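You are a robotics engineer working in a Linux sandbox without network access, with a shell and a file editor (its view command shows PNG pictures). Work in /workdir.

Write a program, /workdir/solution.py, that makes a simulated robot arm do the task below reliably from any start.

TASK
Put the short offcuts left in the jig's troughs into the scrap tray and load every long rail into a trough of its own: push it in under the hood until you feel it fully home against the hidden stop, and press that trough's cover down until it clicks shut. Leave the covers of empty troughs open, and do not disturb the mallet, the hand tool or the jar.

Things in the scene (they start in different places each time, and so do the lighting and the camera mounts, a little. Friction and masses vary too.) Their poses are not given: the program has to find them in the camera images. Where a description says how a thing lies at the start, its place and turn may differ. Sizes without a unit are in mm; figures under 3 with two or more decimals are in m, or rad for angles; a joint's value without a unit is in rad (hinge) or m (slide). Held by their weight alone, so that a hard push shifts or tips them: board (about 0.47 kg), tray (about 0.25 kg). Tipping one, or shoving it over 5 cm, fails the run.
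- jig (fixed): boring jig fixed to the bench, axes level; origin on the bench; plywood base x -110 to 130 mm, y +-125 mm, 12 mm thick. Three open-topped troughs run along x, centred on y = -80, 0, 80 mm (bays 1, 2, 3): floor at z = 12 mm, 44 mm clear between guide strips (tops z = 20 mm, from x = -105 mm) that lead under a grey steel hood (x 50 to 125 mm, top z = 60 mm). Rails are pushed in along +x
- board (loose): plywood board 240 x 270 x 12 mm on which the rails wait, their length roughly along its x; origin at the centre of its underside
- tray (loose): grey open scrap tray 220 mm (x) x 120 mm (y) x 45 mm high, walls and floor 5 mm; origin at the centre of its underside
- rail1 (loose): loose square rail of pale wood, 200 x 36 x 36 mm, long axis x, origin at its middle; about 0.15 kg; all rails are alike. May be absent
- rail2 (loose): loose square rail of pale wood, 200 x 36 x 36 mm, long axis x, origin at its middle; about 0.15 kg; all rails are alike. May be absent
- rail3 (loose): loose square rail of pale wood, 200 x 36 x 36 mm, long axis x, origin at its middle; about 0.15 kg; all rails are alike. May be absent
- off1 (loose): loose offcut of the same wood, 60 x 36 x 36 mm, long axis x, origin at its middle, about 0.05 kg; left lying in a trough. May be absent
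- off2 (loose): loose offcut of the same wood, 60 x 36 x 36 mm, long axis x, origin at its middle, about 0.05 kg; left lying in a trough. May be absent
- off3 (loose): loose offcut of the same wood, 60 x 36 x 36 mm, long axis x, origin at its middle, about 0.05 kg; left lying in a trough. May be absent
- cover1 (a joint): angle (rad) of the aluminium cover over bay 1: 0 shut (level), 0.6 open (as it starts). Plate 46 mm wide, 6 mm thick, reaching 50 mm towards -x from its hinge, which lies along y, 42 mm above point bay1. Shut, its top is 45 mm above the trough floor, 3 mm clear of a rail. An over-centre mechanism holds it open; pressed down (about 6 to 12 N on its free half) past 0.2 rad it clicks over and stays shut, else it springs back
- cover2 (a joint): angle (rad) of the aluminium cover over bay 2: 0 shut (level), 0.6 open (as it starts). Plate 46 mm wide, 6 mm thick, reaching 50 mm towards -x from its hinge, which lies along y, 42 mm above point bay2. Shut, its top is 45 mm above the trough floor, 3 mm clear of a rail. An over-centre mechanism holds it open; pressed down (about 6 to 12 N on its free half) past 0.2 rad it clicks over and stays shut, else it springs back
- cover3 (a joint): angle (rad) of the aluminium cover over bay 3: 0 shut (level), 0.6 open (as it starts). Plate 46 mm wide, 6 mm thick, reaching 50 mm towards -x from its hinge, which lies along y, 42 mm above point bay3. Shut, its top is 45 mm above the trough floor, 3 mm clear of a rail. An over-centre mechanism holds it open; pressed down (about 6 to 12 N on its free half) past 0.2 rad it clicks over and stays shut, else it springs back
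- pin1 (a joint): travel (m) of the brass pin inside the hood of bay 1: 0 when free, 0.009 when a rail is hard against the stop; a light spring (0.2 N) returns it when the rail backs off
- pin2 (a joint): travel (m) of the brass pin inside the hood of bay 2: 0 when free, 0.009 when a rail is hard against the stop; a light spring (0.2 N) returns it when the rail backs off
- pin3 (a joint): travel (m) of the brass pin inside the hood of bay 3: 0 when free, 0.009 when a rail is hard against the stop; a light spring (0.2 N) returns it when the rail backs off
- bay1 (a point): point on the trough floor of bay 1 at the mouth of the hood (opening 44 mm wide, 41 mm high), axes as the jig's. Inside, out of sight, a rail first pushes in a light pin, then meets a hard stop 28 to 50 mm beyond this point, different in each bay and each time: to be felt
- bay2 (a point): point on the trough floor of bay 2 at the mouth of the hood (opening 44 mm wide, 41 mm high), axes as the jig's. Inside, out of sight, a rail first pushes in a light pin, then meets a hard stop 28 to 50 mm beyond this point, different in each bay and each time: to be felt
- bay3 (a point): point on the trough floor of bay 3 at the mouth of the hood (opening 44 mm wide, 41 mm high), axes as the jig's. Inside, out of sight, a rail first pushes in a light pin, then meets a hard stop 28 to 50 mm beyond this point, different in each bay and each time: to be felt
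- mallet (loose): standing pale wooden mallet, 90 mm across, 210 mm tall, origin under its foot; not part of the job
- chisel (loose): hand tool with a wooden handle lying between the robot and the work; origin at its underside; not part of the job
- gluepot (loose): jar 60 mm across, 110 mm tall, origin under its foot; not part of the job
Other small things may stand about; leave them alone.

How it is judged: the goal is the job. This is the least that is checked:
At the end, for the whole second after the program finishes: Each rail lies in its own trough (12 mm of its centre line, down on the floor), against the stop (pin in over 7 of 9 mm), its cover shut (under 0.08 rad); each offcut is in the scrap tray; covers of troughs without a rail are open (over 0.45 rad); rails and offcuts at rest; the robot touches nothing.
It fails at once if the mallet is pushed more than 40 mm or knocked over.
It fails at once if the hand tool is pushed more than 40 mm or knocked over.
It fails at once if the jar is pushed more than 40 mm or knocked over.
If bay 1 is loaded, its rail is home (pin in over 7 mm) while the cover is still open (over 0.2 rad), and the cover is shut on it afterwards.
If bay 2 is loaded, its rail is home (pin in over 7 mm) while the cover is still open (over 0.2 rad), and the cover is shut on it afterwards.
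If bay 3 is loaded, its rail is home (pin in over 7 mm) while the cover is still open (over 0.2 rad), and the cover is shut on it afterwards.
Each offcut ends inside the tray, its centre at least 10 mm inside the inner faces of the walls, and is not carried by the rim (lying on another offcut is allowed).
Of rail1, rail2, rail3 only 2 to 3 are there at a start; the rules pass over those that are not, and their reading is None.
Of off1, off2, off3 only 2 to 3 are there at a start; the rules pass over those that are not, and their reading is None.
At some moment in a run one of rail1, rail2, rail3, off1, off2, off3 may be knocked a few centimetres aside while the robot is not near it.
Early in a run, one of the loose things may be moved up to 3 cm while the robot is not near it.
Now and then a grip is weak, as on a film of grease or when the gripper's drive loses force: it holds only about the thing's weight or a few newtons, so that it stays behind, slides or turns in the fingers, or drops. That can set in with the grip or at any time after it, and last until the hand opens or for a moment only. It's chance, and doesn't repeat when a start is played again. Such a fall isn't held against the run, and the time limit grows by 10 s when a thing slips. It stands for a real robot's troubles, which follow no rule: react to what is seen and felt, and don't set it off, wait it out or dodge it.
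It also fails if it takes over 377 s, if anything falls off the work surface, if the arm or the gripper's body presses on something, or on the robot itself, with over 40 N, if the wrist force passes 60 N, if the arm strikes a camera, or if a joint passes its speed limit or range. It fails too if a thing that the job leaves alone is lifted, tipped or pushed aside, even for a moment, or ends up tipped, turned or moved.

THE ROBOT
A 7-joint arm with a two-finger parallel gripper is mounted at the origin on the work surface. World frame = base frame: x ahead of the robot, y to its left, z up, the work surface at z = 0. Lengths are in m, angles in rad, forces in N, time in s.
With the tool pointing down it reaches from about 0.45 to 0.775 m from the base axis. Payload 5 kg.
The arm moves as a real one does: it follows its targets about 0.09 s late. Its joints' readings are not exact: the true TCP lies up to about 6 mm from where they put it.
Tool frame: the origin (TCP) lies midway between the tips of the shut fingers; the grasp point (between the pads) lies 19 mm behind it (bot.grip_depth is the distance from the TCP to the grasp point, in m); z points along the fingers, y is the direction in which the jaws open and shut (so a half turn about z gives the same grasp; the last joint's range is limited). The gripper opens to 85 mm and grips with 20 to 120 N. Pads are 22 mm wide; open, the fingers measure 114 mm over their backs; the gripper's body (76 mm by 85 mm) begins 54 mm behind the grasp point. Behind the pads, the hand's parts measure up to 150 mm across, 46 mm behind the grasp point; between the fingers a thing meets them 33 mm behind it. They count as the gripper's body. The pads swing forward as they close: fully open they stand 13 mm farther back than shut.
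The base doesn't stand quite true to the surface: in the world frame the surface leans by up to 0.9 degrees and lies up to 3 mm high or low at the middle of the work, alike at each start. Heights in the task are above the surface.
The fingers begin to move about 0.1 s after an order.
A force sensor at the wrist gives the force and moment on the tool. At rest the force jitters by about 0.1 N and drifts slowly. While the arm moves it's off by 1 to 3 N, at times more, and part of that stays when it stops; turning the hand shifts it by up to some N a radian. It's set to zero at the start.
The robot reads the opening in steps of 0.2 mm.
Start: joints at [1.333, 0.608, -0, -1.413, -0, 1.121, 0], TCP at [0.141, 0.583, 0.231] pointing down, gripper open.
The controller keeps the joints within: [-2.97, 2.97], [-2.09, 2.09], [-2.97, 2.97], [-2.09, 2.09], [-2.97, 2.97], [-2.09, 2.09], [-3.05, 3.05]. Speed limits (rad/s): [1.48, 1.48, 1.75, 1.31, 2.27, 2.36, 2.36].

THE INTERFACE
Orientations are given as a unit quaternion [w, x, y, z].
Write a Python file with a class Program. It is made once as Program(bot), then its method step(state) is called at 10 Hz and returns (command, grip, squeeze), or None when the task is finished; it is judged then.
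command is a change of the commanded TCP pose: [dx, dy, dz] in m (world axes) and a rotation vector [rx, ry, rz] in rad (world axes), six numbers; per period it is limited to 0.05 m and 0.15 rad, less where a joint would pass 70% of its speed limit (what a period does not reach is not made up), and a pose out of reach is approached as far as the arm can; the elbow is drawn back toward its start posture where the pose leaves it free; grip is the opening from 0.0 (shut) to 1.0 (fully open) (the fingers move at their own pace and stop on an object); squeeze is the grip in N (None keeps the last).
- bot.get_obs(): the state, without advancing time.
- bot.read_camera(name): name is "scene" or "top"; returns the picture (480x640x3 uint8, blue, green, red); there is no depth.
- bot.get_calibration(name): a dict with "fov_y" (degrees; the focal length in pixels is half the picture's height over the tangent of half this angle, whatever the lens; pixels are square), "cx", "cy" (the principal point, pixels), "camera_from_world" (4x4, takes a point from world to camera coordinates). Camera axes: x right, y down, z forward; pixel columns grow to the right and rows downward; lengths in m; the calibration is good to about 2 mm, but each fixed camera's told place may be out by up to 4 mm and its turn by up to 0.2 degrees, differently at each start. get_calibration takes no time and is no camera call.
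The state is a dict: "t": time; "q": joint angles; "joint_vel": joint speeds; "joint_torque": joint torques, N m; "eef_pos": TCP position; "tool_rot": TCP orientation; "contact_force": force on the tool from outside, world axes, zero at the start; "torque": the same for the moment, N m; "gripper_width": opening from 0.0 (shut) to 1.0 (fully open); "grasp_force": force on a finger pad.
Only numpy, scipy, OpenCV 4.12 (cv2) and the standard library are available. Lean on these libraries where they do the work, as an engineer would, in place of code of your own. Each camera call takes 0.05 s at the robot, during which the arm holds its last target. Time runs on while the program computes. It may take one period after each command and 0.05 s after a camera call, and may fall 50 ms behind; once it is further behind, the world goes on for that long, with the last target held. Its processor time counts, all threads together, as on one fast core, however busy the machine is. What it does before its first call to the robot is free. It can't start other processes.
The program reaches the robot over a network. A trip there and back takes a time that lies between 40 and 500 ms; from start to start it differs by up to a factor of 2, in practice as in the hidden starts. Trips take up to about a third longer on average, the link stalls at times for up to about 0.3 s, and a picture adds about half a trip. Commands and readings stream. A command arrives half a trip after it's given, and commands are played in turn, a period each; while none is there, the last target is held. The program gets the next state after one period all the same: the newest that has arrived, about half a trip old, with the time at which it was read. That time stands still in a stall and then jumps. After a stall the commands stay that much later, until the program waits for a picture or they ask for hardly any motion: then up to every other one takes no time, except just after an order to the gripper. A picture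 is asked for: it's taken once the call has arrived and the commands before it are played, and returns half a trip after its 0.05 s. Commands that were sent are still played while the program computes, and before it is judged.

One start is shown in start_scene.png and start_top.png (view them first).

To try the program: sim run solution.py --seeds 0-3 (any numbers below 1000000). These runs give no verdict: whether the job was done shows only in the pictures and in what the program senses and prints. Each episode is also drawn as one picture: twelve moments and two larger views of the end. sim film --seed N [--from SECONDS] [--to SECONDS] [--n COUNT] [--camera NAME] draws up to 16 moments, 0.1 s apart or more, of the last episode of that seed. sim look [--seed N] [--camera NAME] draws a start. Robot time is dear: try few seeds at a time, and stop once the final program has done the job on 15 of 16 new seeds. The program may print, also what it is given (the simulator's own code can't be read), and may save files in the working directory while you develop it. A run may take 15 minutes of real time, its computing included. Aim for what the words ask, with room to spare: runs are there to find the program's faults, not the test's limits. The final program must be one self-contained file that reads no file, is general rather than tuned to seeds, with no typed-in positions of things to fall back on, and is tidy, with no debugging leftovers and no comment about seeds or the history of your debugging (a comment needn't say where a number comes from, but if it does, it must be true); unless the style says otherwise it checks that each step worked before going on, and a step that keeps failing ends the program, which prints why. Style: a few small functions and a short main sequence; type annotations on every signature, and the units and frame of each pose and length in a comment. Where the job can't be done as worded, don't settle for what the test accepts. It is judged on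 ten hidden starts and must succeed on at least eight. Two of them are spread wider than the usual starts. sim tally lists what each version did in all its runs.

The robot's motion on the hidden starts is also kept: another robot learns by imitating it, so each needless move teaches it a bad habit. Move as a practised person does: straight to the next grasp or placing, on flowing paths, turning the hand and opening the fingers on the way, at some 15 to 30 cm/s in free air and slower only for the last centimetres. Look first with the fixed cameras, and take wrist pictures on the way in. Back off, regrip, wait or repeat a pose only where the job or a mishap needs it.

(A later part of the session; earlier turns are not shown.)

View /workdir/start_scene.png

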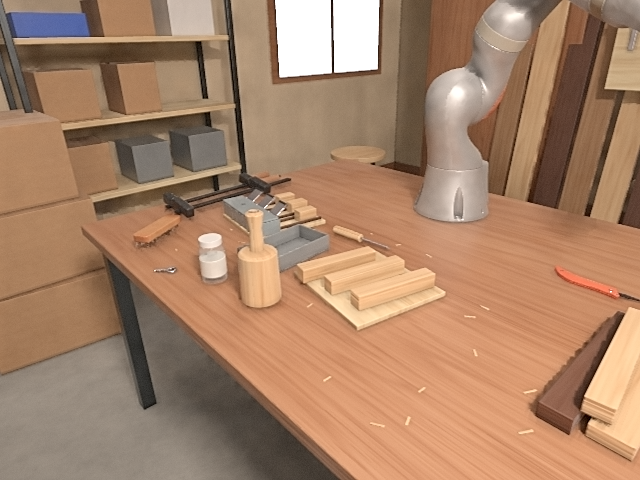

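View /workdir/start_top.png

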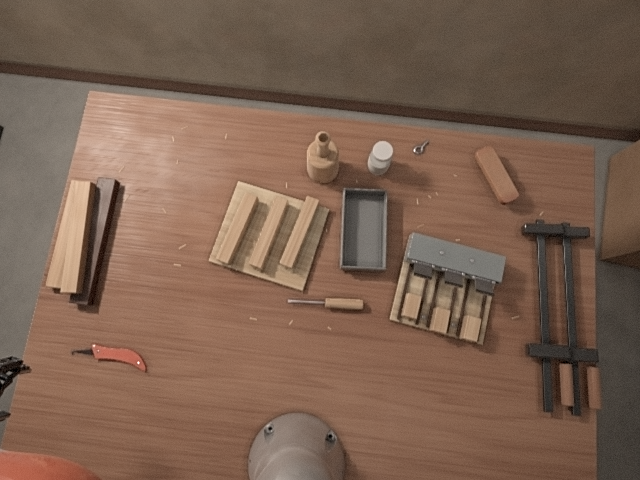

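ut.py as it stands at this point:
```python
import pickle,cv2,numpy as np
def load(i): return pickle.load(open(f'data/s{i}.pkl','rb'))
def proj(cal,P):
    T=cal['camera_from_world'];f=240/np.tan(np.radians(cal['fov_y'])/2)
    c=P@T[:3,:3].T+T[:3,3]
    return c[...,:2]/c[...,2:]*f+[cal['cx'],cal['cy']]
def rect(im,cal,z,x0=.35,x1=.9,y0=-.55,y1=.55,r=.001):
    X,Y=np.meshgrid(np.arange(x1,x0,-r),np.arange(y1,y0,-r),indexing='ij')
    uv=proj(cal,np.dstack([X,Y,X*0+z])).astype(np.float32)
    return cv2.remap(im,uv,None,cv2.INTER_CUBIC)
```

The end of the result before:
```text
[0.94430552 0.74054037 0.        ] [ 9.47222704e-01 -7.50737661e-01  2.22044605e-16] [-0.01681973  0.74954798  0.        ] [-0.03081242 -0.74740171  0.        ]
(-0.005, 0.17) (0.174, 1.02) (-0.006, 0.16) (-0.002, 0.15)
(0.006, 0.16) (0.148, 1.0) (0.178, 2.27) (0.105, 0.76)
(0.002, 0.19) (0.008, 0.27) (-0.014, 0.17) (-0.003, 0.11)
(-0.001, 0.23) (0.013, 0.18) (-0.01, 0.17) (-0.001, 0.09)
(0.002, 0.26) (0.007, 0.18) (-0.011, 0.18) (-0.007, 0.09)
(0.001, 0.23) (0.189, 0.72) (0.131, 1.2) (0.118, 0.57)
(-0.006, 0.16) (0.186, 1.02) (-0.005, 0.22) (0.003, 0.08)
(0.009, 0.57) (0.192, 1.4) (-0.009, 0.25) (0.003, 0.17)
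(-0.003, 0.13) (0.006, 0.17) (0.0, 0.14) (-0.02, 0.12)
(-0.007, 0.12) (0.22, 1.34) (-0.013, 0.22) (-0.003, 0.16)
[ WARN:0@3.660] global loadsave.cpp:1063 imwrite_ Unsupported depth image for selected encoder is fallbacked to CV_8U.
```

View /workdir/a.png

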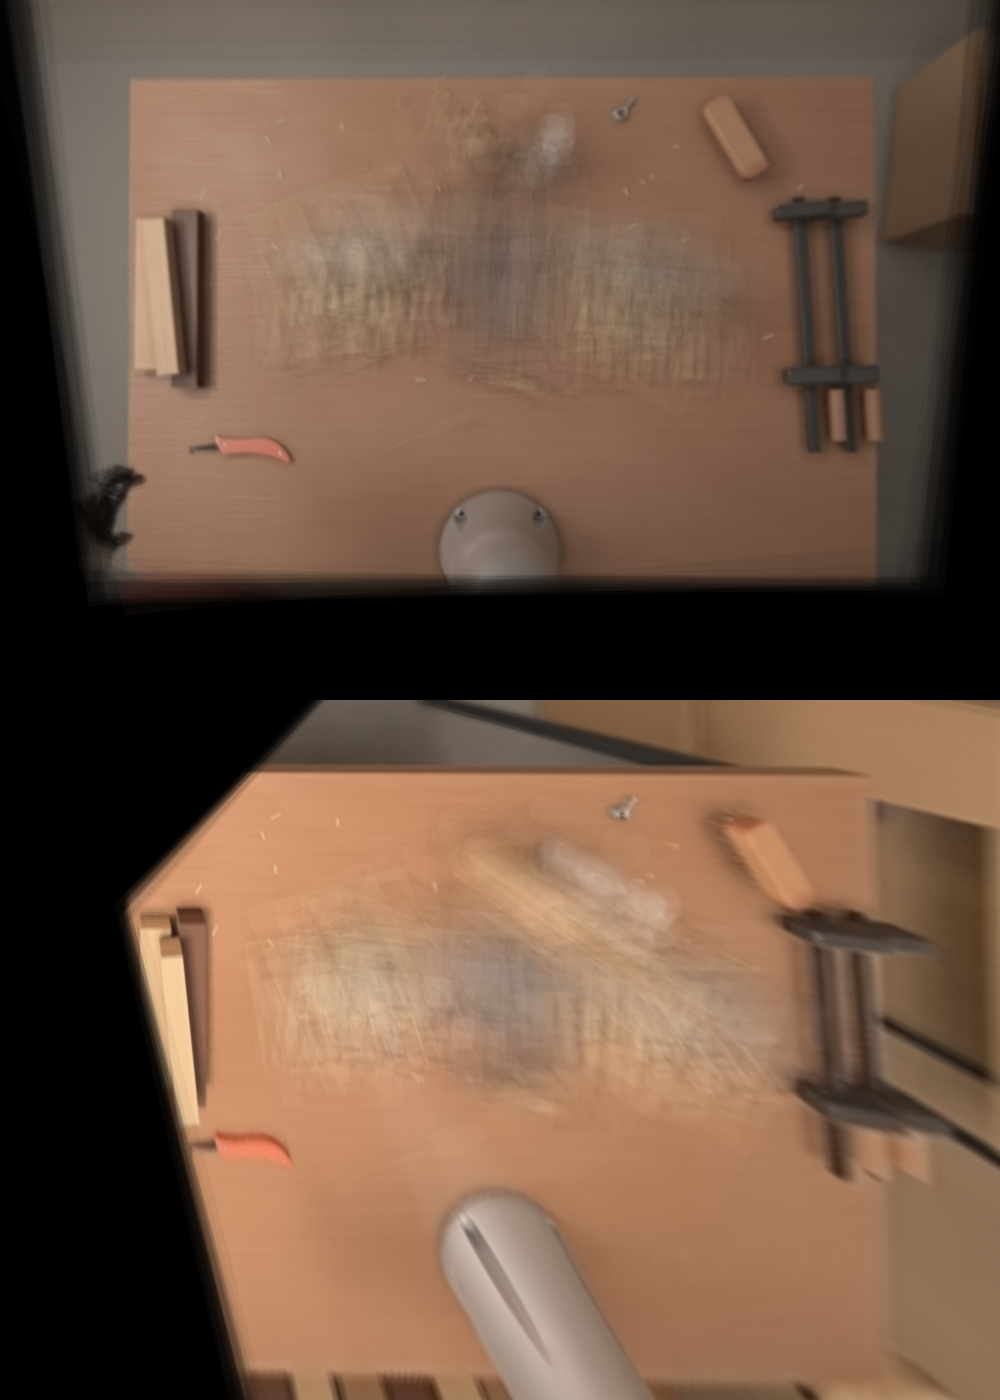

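```bash
cd /workdir; cat > plane.py <<'E'
from ut import *
D=[load(i) for i in range(24)]
pts=[(280,120),(342,126),(267,138),(276,174),(203,194),(625,190),(646,181),(675,146),(420,379),(768,336),(462,164),(800,187)]
R=[]
for u,v in pts:
    x,y=1.1-v*.002,1-u*.002;sc=[];zs=np.arange(-.014,.014,.0005)
    for z in zs:
        a=[np.median([rect(d[n],d[n+'_cal'],z,x-.02,x+.0201,y-.02,y+.0201)[...,1].astype(float)/1 - rect(d[n],d[n+'_cal'],z,x-.02,x+.0201,y-.02,y+.0201)[...,1].mean() for d in D],0) for n in('top','scene')]
        sc.append(np.corrcoef(a[0].ravel(),a[1].ravel())[0,1])
    print(round(x,3),round(y,3),round(zs[np.argmax(sc)],4),round(max(sc),2))
    if max(sc)>.7:R.append((x,y,1,zs[np.argmax(sc)]))
R=np.array(R);print(np.linalg.lstsq(R[:,:3],R[:,3])[0])
E
python3 plane.py
python3 - <<'E'
from ut import *
o=[]
for i in range(24):
    d=load(i);f=cv2.GaussianBlur(rect(d['top'],d['top_cal'],.048,.25,.9,-.58,.58,.003).astype(np.float32),(0,0),1)
    h=(f[...,1]-f[...,0])/(np.maximum(f[...,2]-f[...,0],5));s=(f[...,2]-f[...,0])/f[...,2].clip(1)
    print(i,np.median(h),np.median(s))
    grey=s<.45*np.median(s);pale=(h>np.median(h)+.05)&~grey;p2=(h>np.median(h)+.08)&~grey
    o.append((np.dstack([grey,pale,p2])*255).astype(np.uint8))
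cv2.imwrite('a.png',np.vstack([np.hstack(o[i*4:i*4+4]) for i in range(6)]))
E
```

View /workdir/a.png

```text
0.86 0.44 -0.0085 0.71
0.848 0.316 -0.008 0.85
0.824 0.466 -0.0105 0.49
0.752 0.448 -0.009 0.71
0.712 0.594 -0.01 0.62
0.72 -0.25 -0.002 0.56
0.738 -0.292 -0.0015 0.55
0.808 -0.35 -0.0015 0.67
0.342 0.16 -0.003 0.8
0.428 -0.536 0.0025 0.41
0.772 0.076 -0.014 0.66
0.726 -0.6 -0.005 0.42
[-0.00596487 -0.01042146  0.0006071 ]
0 0.36674207 0.41846833
1 0.35483506 0.41320342
2 0.3854214 0.42323932
3 0.38680273 0.3860729
4 0.370553 0.40529537
5 0.38787347 0.38656986
6 0.39593133 0.42301983
7 0.35610056 0.3853174
8 0.3801325 0.39540723
9 0.38097012 0.41674024
10 0.35442615 0.40919188
11 0.39211714 0.4262287
12 0.3673733 0.406965
13 0.37295407 0.3830767
14 0.37182283 0.38378492
15 0.37039912 0.38457468
16 0.36070862 0.41788533
17 0.38447687 0.37297016
18 0.3929775 0.39308128
19 0.37174162 0.39733306
20 0.33674872 0.38056216
21 0.36983955 0.40363866
22 0.33792046 0.39679423
23 0.38781223 0.399956
```

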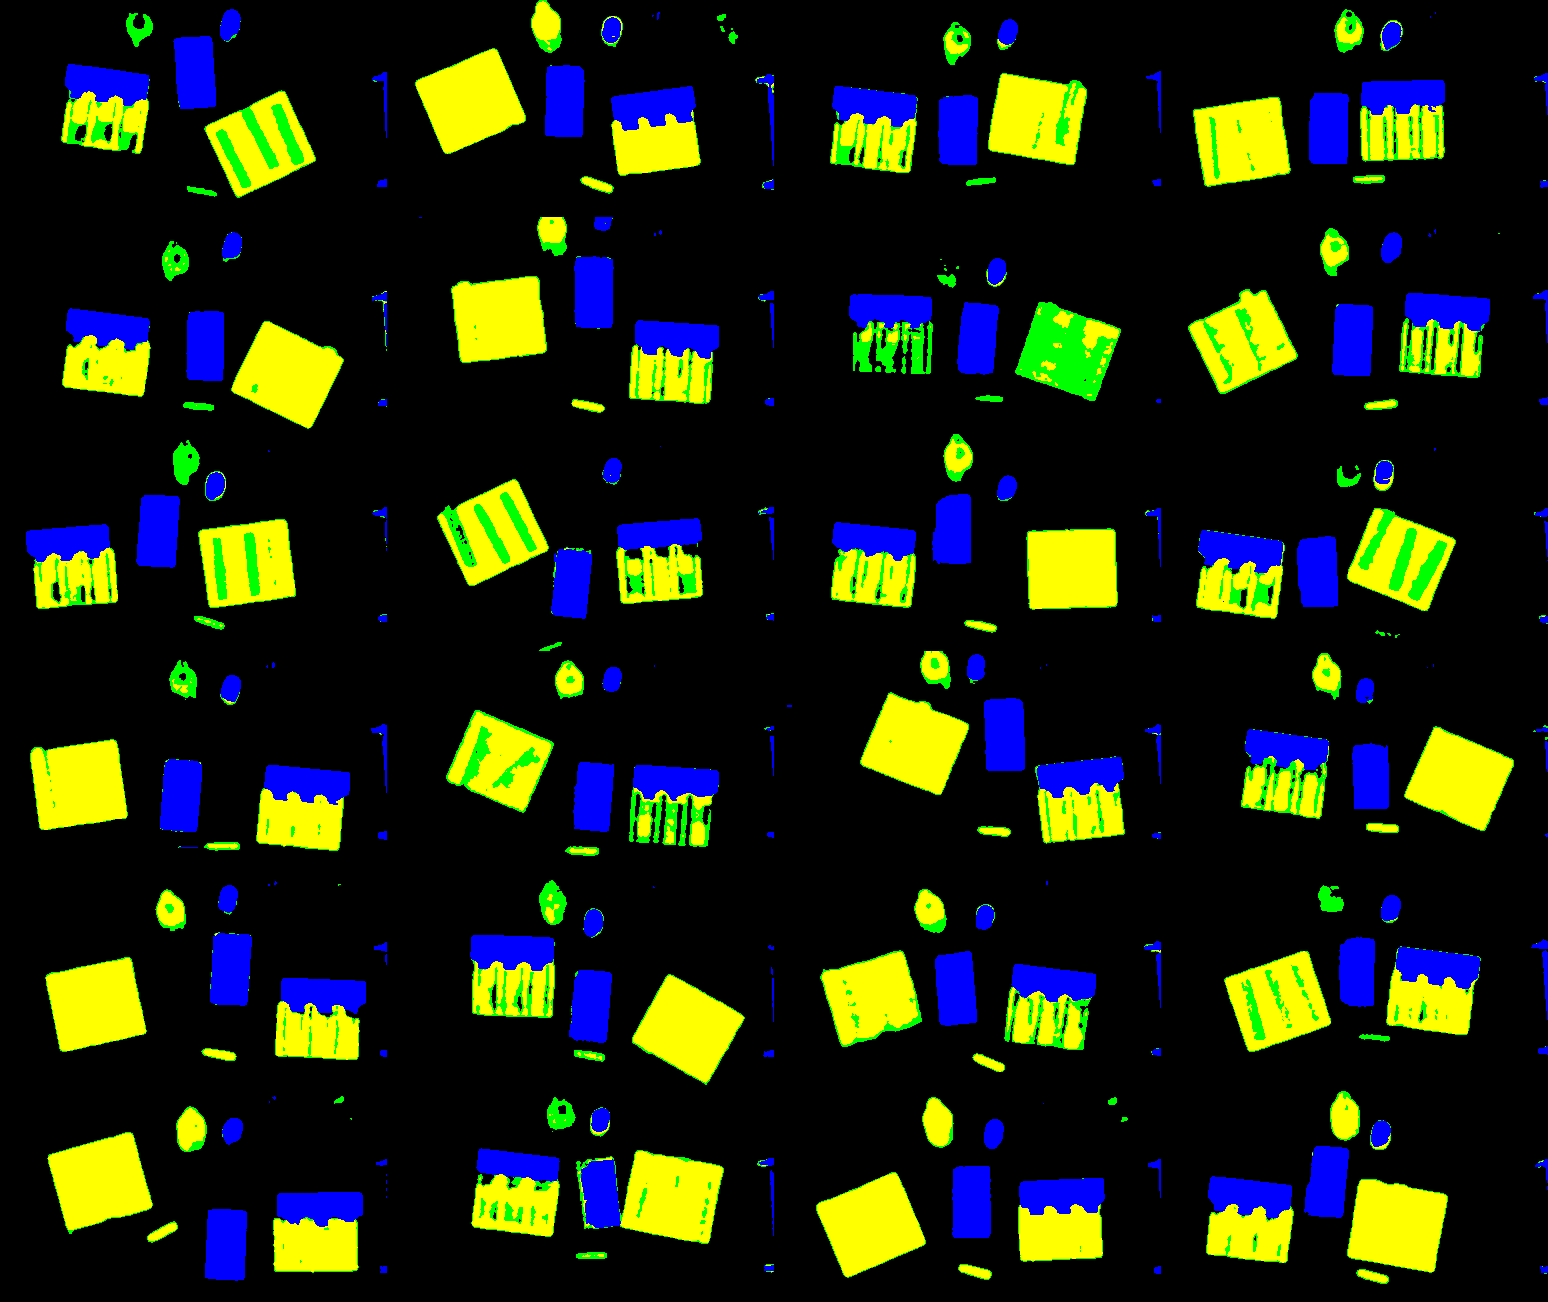

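```bash
cd /workdir; cat > vis.py <<'E'
from __future__ import annotations

from itertools import product
from typing import Any, Callable, Generator

import cv2
import numpy as np
from scipy.spatial.transform import Rotation

Array = np.ndarray

# Bench frame in the world frame (rad, m): the lean of the surface, measured once by stereo.
BENCH_TURN = Rotation.from_rotvec([-0.0095, 0.0075, 0.0])
BENCH_ORIGIN = np.array([0.0, 0.0, 0.0012])

# Sizes (m) along a thing's own x, y, z.
RAIL, OFFCUT = (0.200, 0.036, 0.036), (0.060, 0.036, 0.036)
TRAY, HOOD = (0.220, 0.120, 0.045), (0.075, 0.250, 0.048)
BAYS = (-0.080, 0.0, 0.080)
FLOOR, MOUTH, HOOD_X = 0.012, 0.050, 0.0875


def place(pose: Array, points: Any) -> Array:
    """Bench coordinates of points given in the frame of a pose; both broadcast."""
    p, c, s = np.asarray(points, float), np.cos(pose[..., 3]), np.sin(pose[..., 3])
    x, y = c * p[..., 0] - s * p[..., 1], s * p[..., 0] + c * p[..., 1]
    return np.stack(np.broadcast_arrays(x, y, p[..., 2]), -1) + pose[..., :3]


def local(pose: Array, point: Array) -> Array:
    """A bench point in the frame of a pose."""
    return place(np.array([0, 0, 0, -pose[3]]), point[:3] - pose[:3])


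class View:
    """One picture, as layers that can be sampled at bench points."""

    def __init__(self, bot: Any, name: str) -> None:
        picture, cal = bot.read_camera(name).astype(np.float32), bot.get_calibration(name)
        focal = len(picture) / 2 / np.tan(np.radians(cal["fov_y"]) / 2)
        lens = np.array([[focal, 0, cal["cx"]], [0, focal, cal["cy"]], [0, 0, 1]])
        camera = lens @ np.asarray(cal["camera_from_world"])[:3]
        self.matrix = camera[:, :3] @ BENCH_TURN.as_matrix()
        self.eye = -np.linalg.solve(self.matrix, camera @ np.append(BENCH_ORIGIN, 1))
        self.shift = np.zeros(2)  # pixels
        b, g, r = cv2.split(cv2.log(cv2.GaussianBlur(picture, (0, 0), 0.6) + 10))
        self.colour = cv2.merge([g, 3 * (r - g), 2 * (g - b)])
        b, g, r = cv2.split(cv2.GaussianBlur(picture, (0, 0), 1.0))
        hue, saturation = (g - b) / np.maximum(r - b, 5), (r - b) / (r + 1)
        bench = plan_grid(np.array([0.55, 0, 0, 0]), 0.3, 0.55, 0.02)
        self.grey = np.float32(saturation < 0.6 * np.median(self.sample(saturation, bench)))
        self.pale = np.clip((hue - np.median(self.sample(hue, bench)) - 0.015) / 0.025, 0, 1) * (1 - self.grey)

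    def pixels(self, points: Array) -> Array:
        p = (points - self.eye) @ self.matrix.T
        return np.float32(p[..., :2] / p[..., 2:] + self.shift)

    def sample(self, layer: Array, points: Array) -> Array:
        return cv2.remap(layer, self.pixels(points), None, cv2.INTER_LINEAR)


def plan_grid(pose: Array, half_x: float, half_y: float, step: float) -> Array:
    x, y = np.mgrid[-half_x:half_x:step, -half_y:half_y:step]
    return place(pose, np.dstack([x, y, 0 * x]))


def box_edges(size, centre, eye):
    """End points of the edges of a box (centre: of its top) that can be seen from eye."""
    half = np.array(size) / 2
    middle = np.array(centre) - [0, 0, half[2]]
    edges = []
    for side in map(np.array, product((-1, 0, 1), repeat=3)):
        if np.abs(side).sum() == 2 and (side * (eye - middle) > half).any():
            edges.append([middle + half * (side + end * (side == 0)) for end in (-0.85, 0.85)])
    return np.array(edges)


def edge_score(view, poses, edges, soft=0.08):
    ends = view.pixels(place(poses[:, None, None], edges))
    along = ends[:, :, 1:] - ends[:, :, :1]
    length = np.linalg.norm(along, axis=-1, keepdims=True)
    across = along[..., ::-1] * np.float32([0.8, -0.8]) / length
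    line = ends[:, :, :1] + along * np.linspace(0, 1, 12, dtype=np.float32)[:, None]
    a, b = (cv2.remap(view.colour, (line + s * across).reshape(len(poses), -1, 2), None, cv2.INTER_LINEAR) for s in (1, -1))
    step = np.linalg.norm(cv2.resize(a - b, (len(edges), len(poses)), interpolation=cv2.INTER_AREA), axis=-1)
    weight = np.sqrt(length[0, :, 0, 0])
    return step / (step + soft) @ weight / weight.sum()


def refine(views, pose, boxes, steps, soft=0.08):
    edges = [np.vstack([box_edges(s, c, local(pose, v.eye)) for s, c in boxes]) for v in views]
    moves = np.array(list(product(*[np.arange(-2, 3) * s if s else [0] for s in steps])))
    for scale in (1, 0.5, 0.25):
        poses = pose + moves * scale
        score = np.mean([edge_score(v, poses, e, soft) for v, e in zip(views, edges)], 0)
        pose = poses[score.argmax()]
    return pose, score.max()


def plan(view, layer, pose, half, step):
    """Plan view of a layer about a pose: columns along its x, rows along its y."""
    corner, ex, ey = place(pose, [[-half, -half, 0], [step - half, -half, 0], [-half, step - half, 0]])
    warp = view.matrix @ np.column_stack([ex - corner, ey - corner, corner - view.eye])
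    n = round(2 * half / step) + 1
    return cv2.warpPerspective(layer, warp, (n, n), flags=cv2.INTER_LINEAR | cv2.WARP_INVERSE_MAP)


def grey_boxes(view):
    half, step = 0.56, 0.003
    area = np.array([0.55, 0, 0.05, 0])
    mask = np.uint8(plan(view, view.grey, area, half, step) > 0.5)
    mask = cv2.morphologyEx(mask, cv2.MORPH_OPEN, np.ones((7, 7), np.uint8))
    for c in cv2.findContours(mask, cv2.RETR_EXTERNAL, cv2.CHAIN_APPROX_SIMPLE)[0]:
        centre, size, angle = cv2.minAreaRect(c)
        if angle > 45: size, angle = size[::-1], angle - 90
        yield area + [*(np.array(centre) * step - half), 0, np.radians(angle)], np.array(size) * step

JIG_BOXES = [(HOOD, (HOOD_X, 0, 0.060)), ((0.24, 0.25, 0.012), (0.01, 0, FLOOR))] + [((0.11, 0.006, 0.008), (-0.05, y + s, 0.02)) for y in BAYS for s in (-0.025, 0.025)]

def find_fixed(top):
    blobs = list(grey_boxes(top))
    hood = min(blobs, key=lambda b: np.hypot(*(b[1] - (0.12, 0.26))))
    tray = min(blobs, key=lambda b: np.hypot(*(b[1] - TRAY[:2])))
    jig = np.append(place(hood[0], (-0.068, 0, -0.05)), hood[0][3])
    j0=jig
    jig, s = refine([top], jig, JIG_BOXES[:2], (.003, .003, 0, .02), .3)
    jig, s = refine([top], jig, JIG_BOXES, (.001, .001, 0, .005), .3)
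    t, _ = refine([top], tray[0] - [0, 0, .005, 0], [(TRAY, (0, 0, 0))], (.001, .001, 0, .01), .3)
    return jig, t, jig-j0, hood[1], tray[1]


def candidates(view, size, area, half, turns, count):
    step = 0.003
    n, m = round(size[0] / step / 2), round(size[1] / step / 2)
    found = []
    for turn in turns:
        pose = area + [0, 0, 0, turn]
        colour = plan(view, view.colour, pose, half, step)
        def edge(dx, dy, window):
            d = cv2.blur(cv2.Sobel(colour, -1, dx, dy, ksize=1), window)
            d = cv2.sqrt(cv2.transform(d * d, np.ones((1, 3))))
            return d / (d + 0.08)
        side, end = cv2.blur(edge(0, 1, (9, 1)), (2 * n - 7, 1)), edge(1, 0, (1, 2 * m - 1))
        inner = (2 * n - 5, 2 * m - 5)
        score = (np.roll(side, m, 0) * np.roll(side, -m, 0) * np.roll(end, n, 1) * np.roll(end, -n, 1)) ** 0.25
        score -= cv2.blur(end, (2*n-5,1))*.5 + cv2.blur(side, (1,2*m-5))*.5
        score *= cv2.blur(plan(view, view.pale, pose, half, step), inner) > 0.6
        score = score[m:-m, n:-n]
        for row, col in np.argwhere((score == cv2.dilate(score, np.ones((7, 7)))) & (score > 0.1)):
            found.append((score[row, col], np.append(place(pose, [(col + n) * step - half, (row + m) * step - half, 0]), pose[3])))
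    found.sort(key=lambda f: -f[0])
    out=[]
    for s,p in found:
        if all(np.hypot(*(p-q)[:2])>.008 or abs(p[3]-q[3])>.2 for _,q in out): out.append((s,p))
        if len(out)==count:break
    return out
E
cat > tv.py <<'E'
from ut import load
from vis import *
import time,sys
np.set_printoptions(precision=3,suppress=True,linewidth=200)
class B:
    def __init__(s,d):s.d=d
    def read_camera(s,n):return s.d[n]
    def get_calibration(s,n):return s.d[n+'_cal']
def draw(im,v,pose,boxes,col,k=2):
    for s,c in boxes:
        for e in v.pixels(place(pose,box_edges(s,c,local(pose,v.eye)))):
            e=np.int32(((e+.5)*k-.5)*16);cv2.line(im,tuple(e[0]),tuple(e[1]),col,1,cv2.LINE_AA,4)
if __name__=='__main__':
  O=[]
  for i in range(24):
    d=load(i);t0=time.process_time();top=View(B(d),'top');sc=View(B(d),'scene')
    jig,tray,*r=find_fixed(top)
    best=[]
    for sh in product(np.arange(-5,5.1,1),repeat=2):
        sc.shift=np.array(sh)
        best.append((sum(edge_score(sc,p[None],box_edges(s,c,local(p,sc.eye)),.3)[0] for p,(s,c) in((jig,JIG_BOXES[0]),(tray,(TRAY,(0,0,0))))),sh))
    sc.shift=np.array(max(best)[1])
    t1=time.process_time()
    print(i,jig,tray,*r,sc.shift,'rmin',min(np.hypot(*place(jig,(-.14,y,0))[:2]) for y in BAYS).round(3))
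    im=cv2.resize(d['top'],None,fx=2,fy=2,interpolation=cv2.INTER_CUBIC)
    draw(im,top,jig,JIG_BOXES[:2],(255,0,0));draw(im,top,tray,[(TRAY,(0,0,0))],(255,0,0))
    for size,area,half,turns in((RAIL,np.array([.55,-.3*np.sign(jig[1]),.048,0]),.3,np.arange(-.9,.9,.05)),(OFFCUT,jig+[-.04,0,.048,0],.16,np.arange(-.3,.31,.1))):
        C=[]
        for s,p in candidates(top,size,area,half,turns,10):
            bx=[(size,(0,0,0))]
            p,s2=refine([top,sc],p,bx,(.0015,.0015,0,.003/size[0]))
            C.append((s+s2,s,s2,p))
        C.sort(key=lambda c:-c[0]);K=[]
        for c in C:
            if all((np.abs(local(k[3],c[3]))[:2]>np.array(size[:2])*.9).any() for k in K):K.append(c)
        print('    ',[f'{k[1]:.2f}/{k[2]:.2f}' for k in K])
        for k,col in zip(K,[(0,255,0),(0,255,0),(0,255,255),(0,0,255)]):draw(im,top,k[3],bx,col)
    O.append(im[300:720,230:1070])
  print(t1-t0,time.process_time()-t1)
  for h in range(3):cv2.imwrite(f'v{h}.png',np.vstack([np.hstack(O[h*8+j*2:h*8+j*2+2]) for j in range(4)]))
E
OMP_NUM_THREADS=1 python3 tv.py
```

View /workdir/v0.png

```text
0 [ 0.573  0.272  0.    -0.155] [ 0.687 -0.003  0.045  0.068] [-0.005 -0.     0.    -0.024] [0.108 0.256] [0.221 0.122] [ 3. -3.] rmin 0.473
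     ['0.53/0.60', '0.55/0.55', '0.41/0.58', '0.39/0.50', '0.42/0.45']
     ['0.64/0.70', '0.61/0.58', '0.50/0.68', '0.52/0.64', '0.54/0.61']
1 [ 0.505 -0.229  0.     0.133] [ 0.602  0.049  0.045 -0.03 ] [-0.002  0.     0.    -0.003] [0.114 0.253] [0.221 0.122] [-2.  1.] rmin 0.393
     ['0.56/0.61', '0.47/0.62', '0.35/0.46']
     ['0.66/0.79', '0.54/0.72', '0.51/0.70', '0.44/0.61']
2 [ 0.507  0.289  0.    -0.127] [ 0.514  0.03   0.045 -0.015] [-0.006 -0.001  0.    -0.003] [0.107 0.257] [0.216 0.12 ] [3. 1.] rmin 0.424
     ['0.58/0.64', '0.38/0.58', '0.39/0.52']
     ['0.58/0.74', '0.57/0.74', '0.61/0.60', '0.46/0.58']
3 [ 0.535 -0.147  0.     0.032] [ 0.518  0.08   0.045 -0.015] [-0.007  0.     0.     0.011] [0.106 0.253] [0.219 0.12 ] [0. 0.] rmin 0.399
     ['0.48/0.69', '0.45/0.67', '0.41/0.66', '0.46/0.57', '0.44/0.52', '0.38/0.48']
     ['0.65/0.75', '0.66/0.73', '0.49/0.58', '0.49/0.57', '0.43/0.62']
4 [ 0.492  0.267  0.    -0.121] [ 0.519 -0.032  0.045 -0.015] [-0.005 -0.003  0.     0.012] [0.105 0.254] [0.213 0.117] [ 0. -1.] rmin 0.4
     ['0.57/0.62', '0.54/0.58', '0.44/0.55', '0.39/0.58', '0.38/0.52', '0.42/0.47']
     ['0.62/0.74', '0.60/0.71', '0.52/0.63', '0.43/0.53', '0.43/0.51']
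5 [ 0.46  -0.282  0.    -0.064] [ 0.677 -0.038  0.045 -0.012] [-0.006  0.001  0.    -0.001] [0.106 0.256] [0.216 0.12 ] [-1.  0.] rmin 0.378
     ['0.54/0.59', '0.34/0.58', '0.35/0.51']
     ['0.65/0.75', '0.66/0.73', '0.55/0.71', '0.57/0.64']
6 [ 0.543  0.234  0.    -0.031] [ 0.536 -0.028  0.045 -0.099] [-0.007 -0.001  0.     0.006] [0.105 0.252] [0.219 0.12 ] [-1.  1.] rmin 0.431
     ['0.66/0.68', '0.58/0.66', '0.50/0.60', '0.33/0.46']
     ['0.64/0.74', '0.65/0.72', '0.62/0.71', '0.37/0.55']
7 [ 0.546 -0.272  0.    -0.072] [ 0.534  0.008  0.045 -0.042] [-0.002  0.     0.     0.005] [0.106 0.257] [0.22  0.121] [ 1. -1.] rmin 0.451
     ['0.59/0.73', '0.58/0.67', '0.43/0.67', '0.46/0.58', '0.40/0.56', '0.37/0.51']
     ['0.49/0.75', '0.51/0.70', '0.53/0.67', '0.48/0.63', '0.42/0.67']
8 [0.499 0.369 0.    0.084] [ 0.613  0.109  0.045 -0.064] [-0.006 -0.003  0.    -0.003] [0.105 0.256] [0.221 0.122] [0. 1.] rmin 0.46
     ['0.63/0.66', '0.51/0.65', '0.43/0.57', '0.43/0.55', '0.31/0.38']
     ['0.66/0.73', '0.60/0.71', '0.59/0.58']
9 [ 0.516 -0.243  0.     0.089] [ 0.459  0.031  0.045 -0.101] [-0.008 -0.003  0.     0.034] [0.102 0.254] [0.218 0.122] [2. 0.] rmin 0.409
     ['0.58/0.61', '0.53/0.65', '0.53/0.64', '0.32/0.52', '0.36/0.46']
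     ['0.58/0.74', '0.57/0.74', '0.46/0.70', '0.45/0.66', '0.46/0.64']
10 [ 0.503  0.289  0.    -0.115] [0.62  0.049 0.045 0.007] [-0.006 -0.002  0.    -0.009] [0.105 0.255] [0.216 0.117] [2. 2.] rmin 0.421
     ['0.52/0.57', '0.49/0.50', '0.45/0.52', '0.45/0.46', '0.34/0.45']
     ['0.58/0.75', '0.55/0.74', '0.61/0.64', '0.55/0.59', '0.55/0.56']
11 [ 0.476  0.354  0.    -0.14 ] [0.489 0.113 0.045 0.027] [-0.003 -0.001  0.     0.013] [0.11  0.258] [0.22  0.123] [-2.  1.] rmin 0.439
     ['0.60/0.61', '0.53/0.63', '0.51/0.52', '0.37/0.49', '0.36/0.45']
     ['0.69/0.73', '0.58/0.76', '0.45/0.53', '0.47/0.48']
12 [ 0.425 -0.333  0.    -0.092] [ 0.47   0.039  0.045 -0.079] [-0.005 -0.001  0.    -0.   ] [0.108 0.259] [0.222 0.12 ] [0. 1.] rmin 0.379
     ['0.61/0.66', '0.52/0.62', '0.42/0.62', '0.35/0.54', '0.36/0.39']
     ['0.58/0.70', '0.58/0.70', '0.53/0.69', '0.43/0.63']
13 [ 0.429 -0.279  0.    -0.062] [ 0.47  -0.035  0.045 -0.086] [-0.005  0.001  0.     0.004] [0.107 0.257] [0.217 0.122] [1. 0.] rmin 0.35
     ['0.39/0.57', '0.41/0.50', '0.31/0.52', '0.33/0.41', '0.32/0.41']
     ['0.64/0.73', '0.62/0.71', '0.46/0.64', '0.39/0.53']
14 [ 0.448 -0.347  0.     0.113] [ 0.652 -0.11   0.045  0.037] [-0.004 -0.001  0.    -0.005] [0.109 0.262] [0.221 0.122] [-1.  1.] rmin 0.412
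     ['0.63/0.66', '0.55/0.66', '0.49/0.68', '0.43/0.61', '0.38/0.51', '0.35/0.50']
     ['0.61/0.72', '0.65/0.65', '0.56/0.66']
15 [ 0.53   0.214  0.    -0.137] [ 0.537 -0.044  0.045  0.012] [-0.006  0.001  0.    -0.022] [0.109 0.254] [0.213 0.117] [0. 1.] rmin 0.41
     ['0.54/0.61', '0.57/0.57', '0.43/0.53', '0.37/0.49', '0.30/0.44']
     ['0.60/0.69', '0.55/0.72', '0.50/0.57', '0.46/0.59']
16 [ 0.443 -0.384  0.    -0.046] [ 0.602 -0.11   0.045 -0.064] [-0.006  0.     0.    -0.001] [0.107 0.257] [0.222 0.121] [0. 2.] rmin 0.428
     ['0.55/0.63', '0.48/0.63', '0.33/0.40']
     ['0.65/0.72', '0.60/0.71', '0.56/0.73', '0.52/0.69']
17 [ 0.572  0.209  0.    -0.042] [ 0.487 -0.028  0.045 -0.081] [-0.006  0.001  0.    -0.012] [0.107 0.253] [0.221 0.121] [-4.  1.] rmin 0.45
     ['0.65/0.68', '0.63/0.60', '0.56/0.64', '0.38/0.55', '0.33/0.59', '0.29/0.47']
     ['0.65/0.72', '0.56/0.74', '0.56/0.73', '0.58/0.57']
18 [ 0.477 -0.248  0.    -0.113] [0.542 0.038 0.045 0.085] [-0.004  0.     0.     0.018] [0.106 0.255] [0.222 0.122] [0. 1.] rmin 0.379
     ['0.56/0.65', '0.49/0.59', '0.38/0.61', '0.37/0.47']
     ['0.65/0.70', '0.55/0.75', '0.60/0.68', '0.45/0.68', '0.47/0.64']
19 [ 0.528 -0.237  0.    -0.123] [ 0.595 -0.001  0.045 -0.015] [-0.004  0.002  0.     0.006] [0.107 0.253] [0.213 0.12 ] [ 0. -2.] rmin 0.423
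     ['0.52/0.65', '0.47/0.65', '0.40/0.63', '0.33/0.55', '0.35/0.48', '0.31/0.45']
     ['0.62/0.71', '0.57/0.71', '0.52/0.70', '0.50/0.52']
20 [ 0.454 -0.377  0.     0.012] [ 0.423 -0.097  0.045 -0.035] [-0.006 -0.     0.     0.012] [0.105 0.258] [0.216 0.123] [ 0. -1.] rmin 0.433
     ['0.63/0.72', '0.57/0.67', '0.42/0.65', '0.45/0.57', '0.43/0.53', '0.39/0.54']
     ['0.53/0.67', '0.52/0.68', '0.42/0.61']
21 [ 0.578  0.199  0.    -0.123] [ 0.579 -0.052  0.045  0.102] [-0.007  0.001  0.    -0.001] [0.096 0.253] [0.214 0.119] [ 0. -3.] rmin 0.451
     ['0.54/0.50', '0.49/0.49', '0.45/0.53', '0.34/0.49', '0.34/0.47']
     ['0.57/0.75', '0.63/0.66', '0.54/0.69']
22 [ 0.492 -0.286  0.     0.049] [ 0.553 -0.011  0.045 -0.01 ] [-0.005 -0.002  0.     0.011] [0.108 0.259] [0.219 0.117] [2. 1.] rmin 0.408
     ['0.54/0.61', '0.36/0.56', '0.25/0.45', '0.26/0.41', '0.26/0.35']
     ['0.59/0.68', '0.56/0.68', '0.49/0.71', '0.43/0.62', '0.43/0.59']
23 [ 0.493  0.323  0.    -0.124] [ 0.615  0.085  0.045 -0.093] [-0.002 -0.002  0.    -0.004] [0.112 0.257] [0.219 0.122] [4. 1.] rmin 0.432
     ['0.52/0.57', '0.43/0.62', '0.44/0.60', '0.37/0.52', '0.33/0.55']
     ['0.64/0.74', '0.66/0.71', '0.53/0.70', '0.61/0.56', '0.55/0.60']
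0.17283974900000132 0.355596319
```

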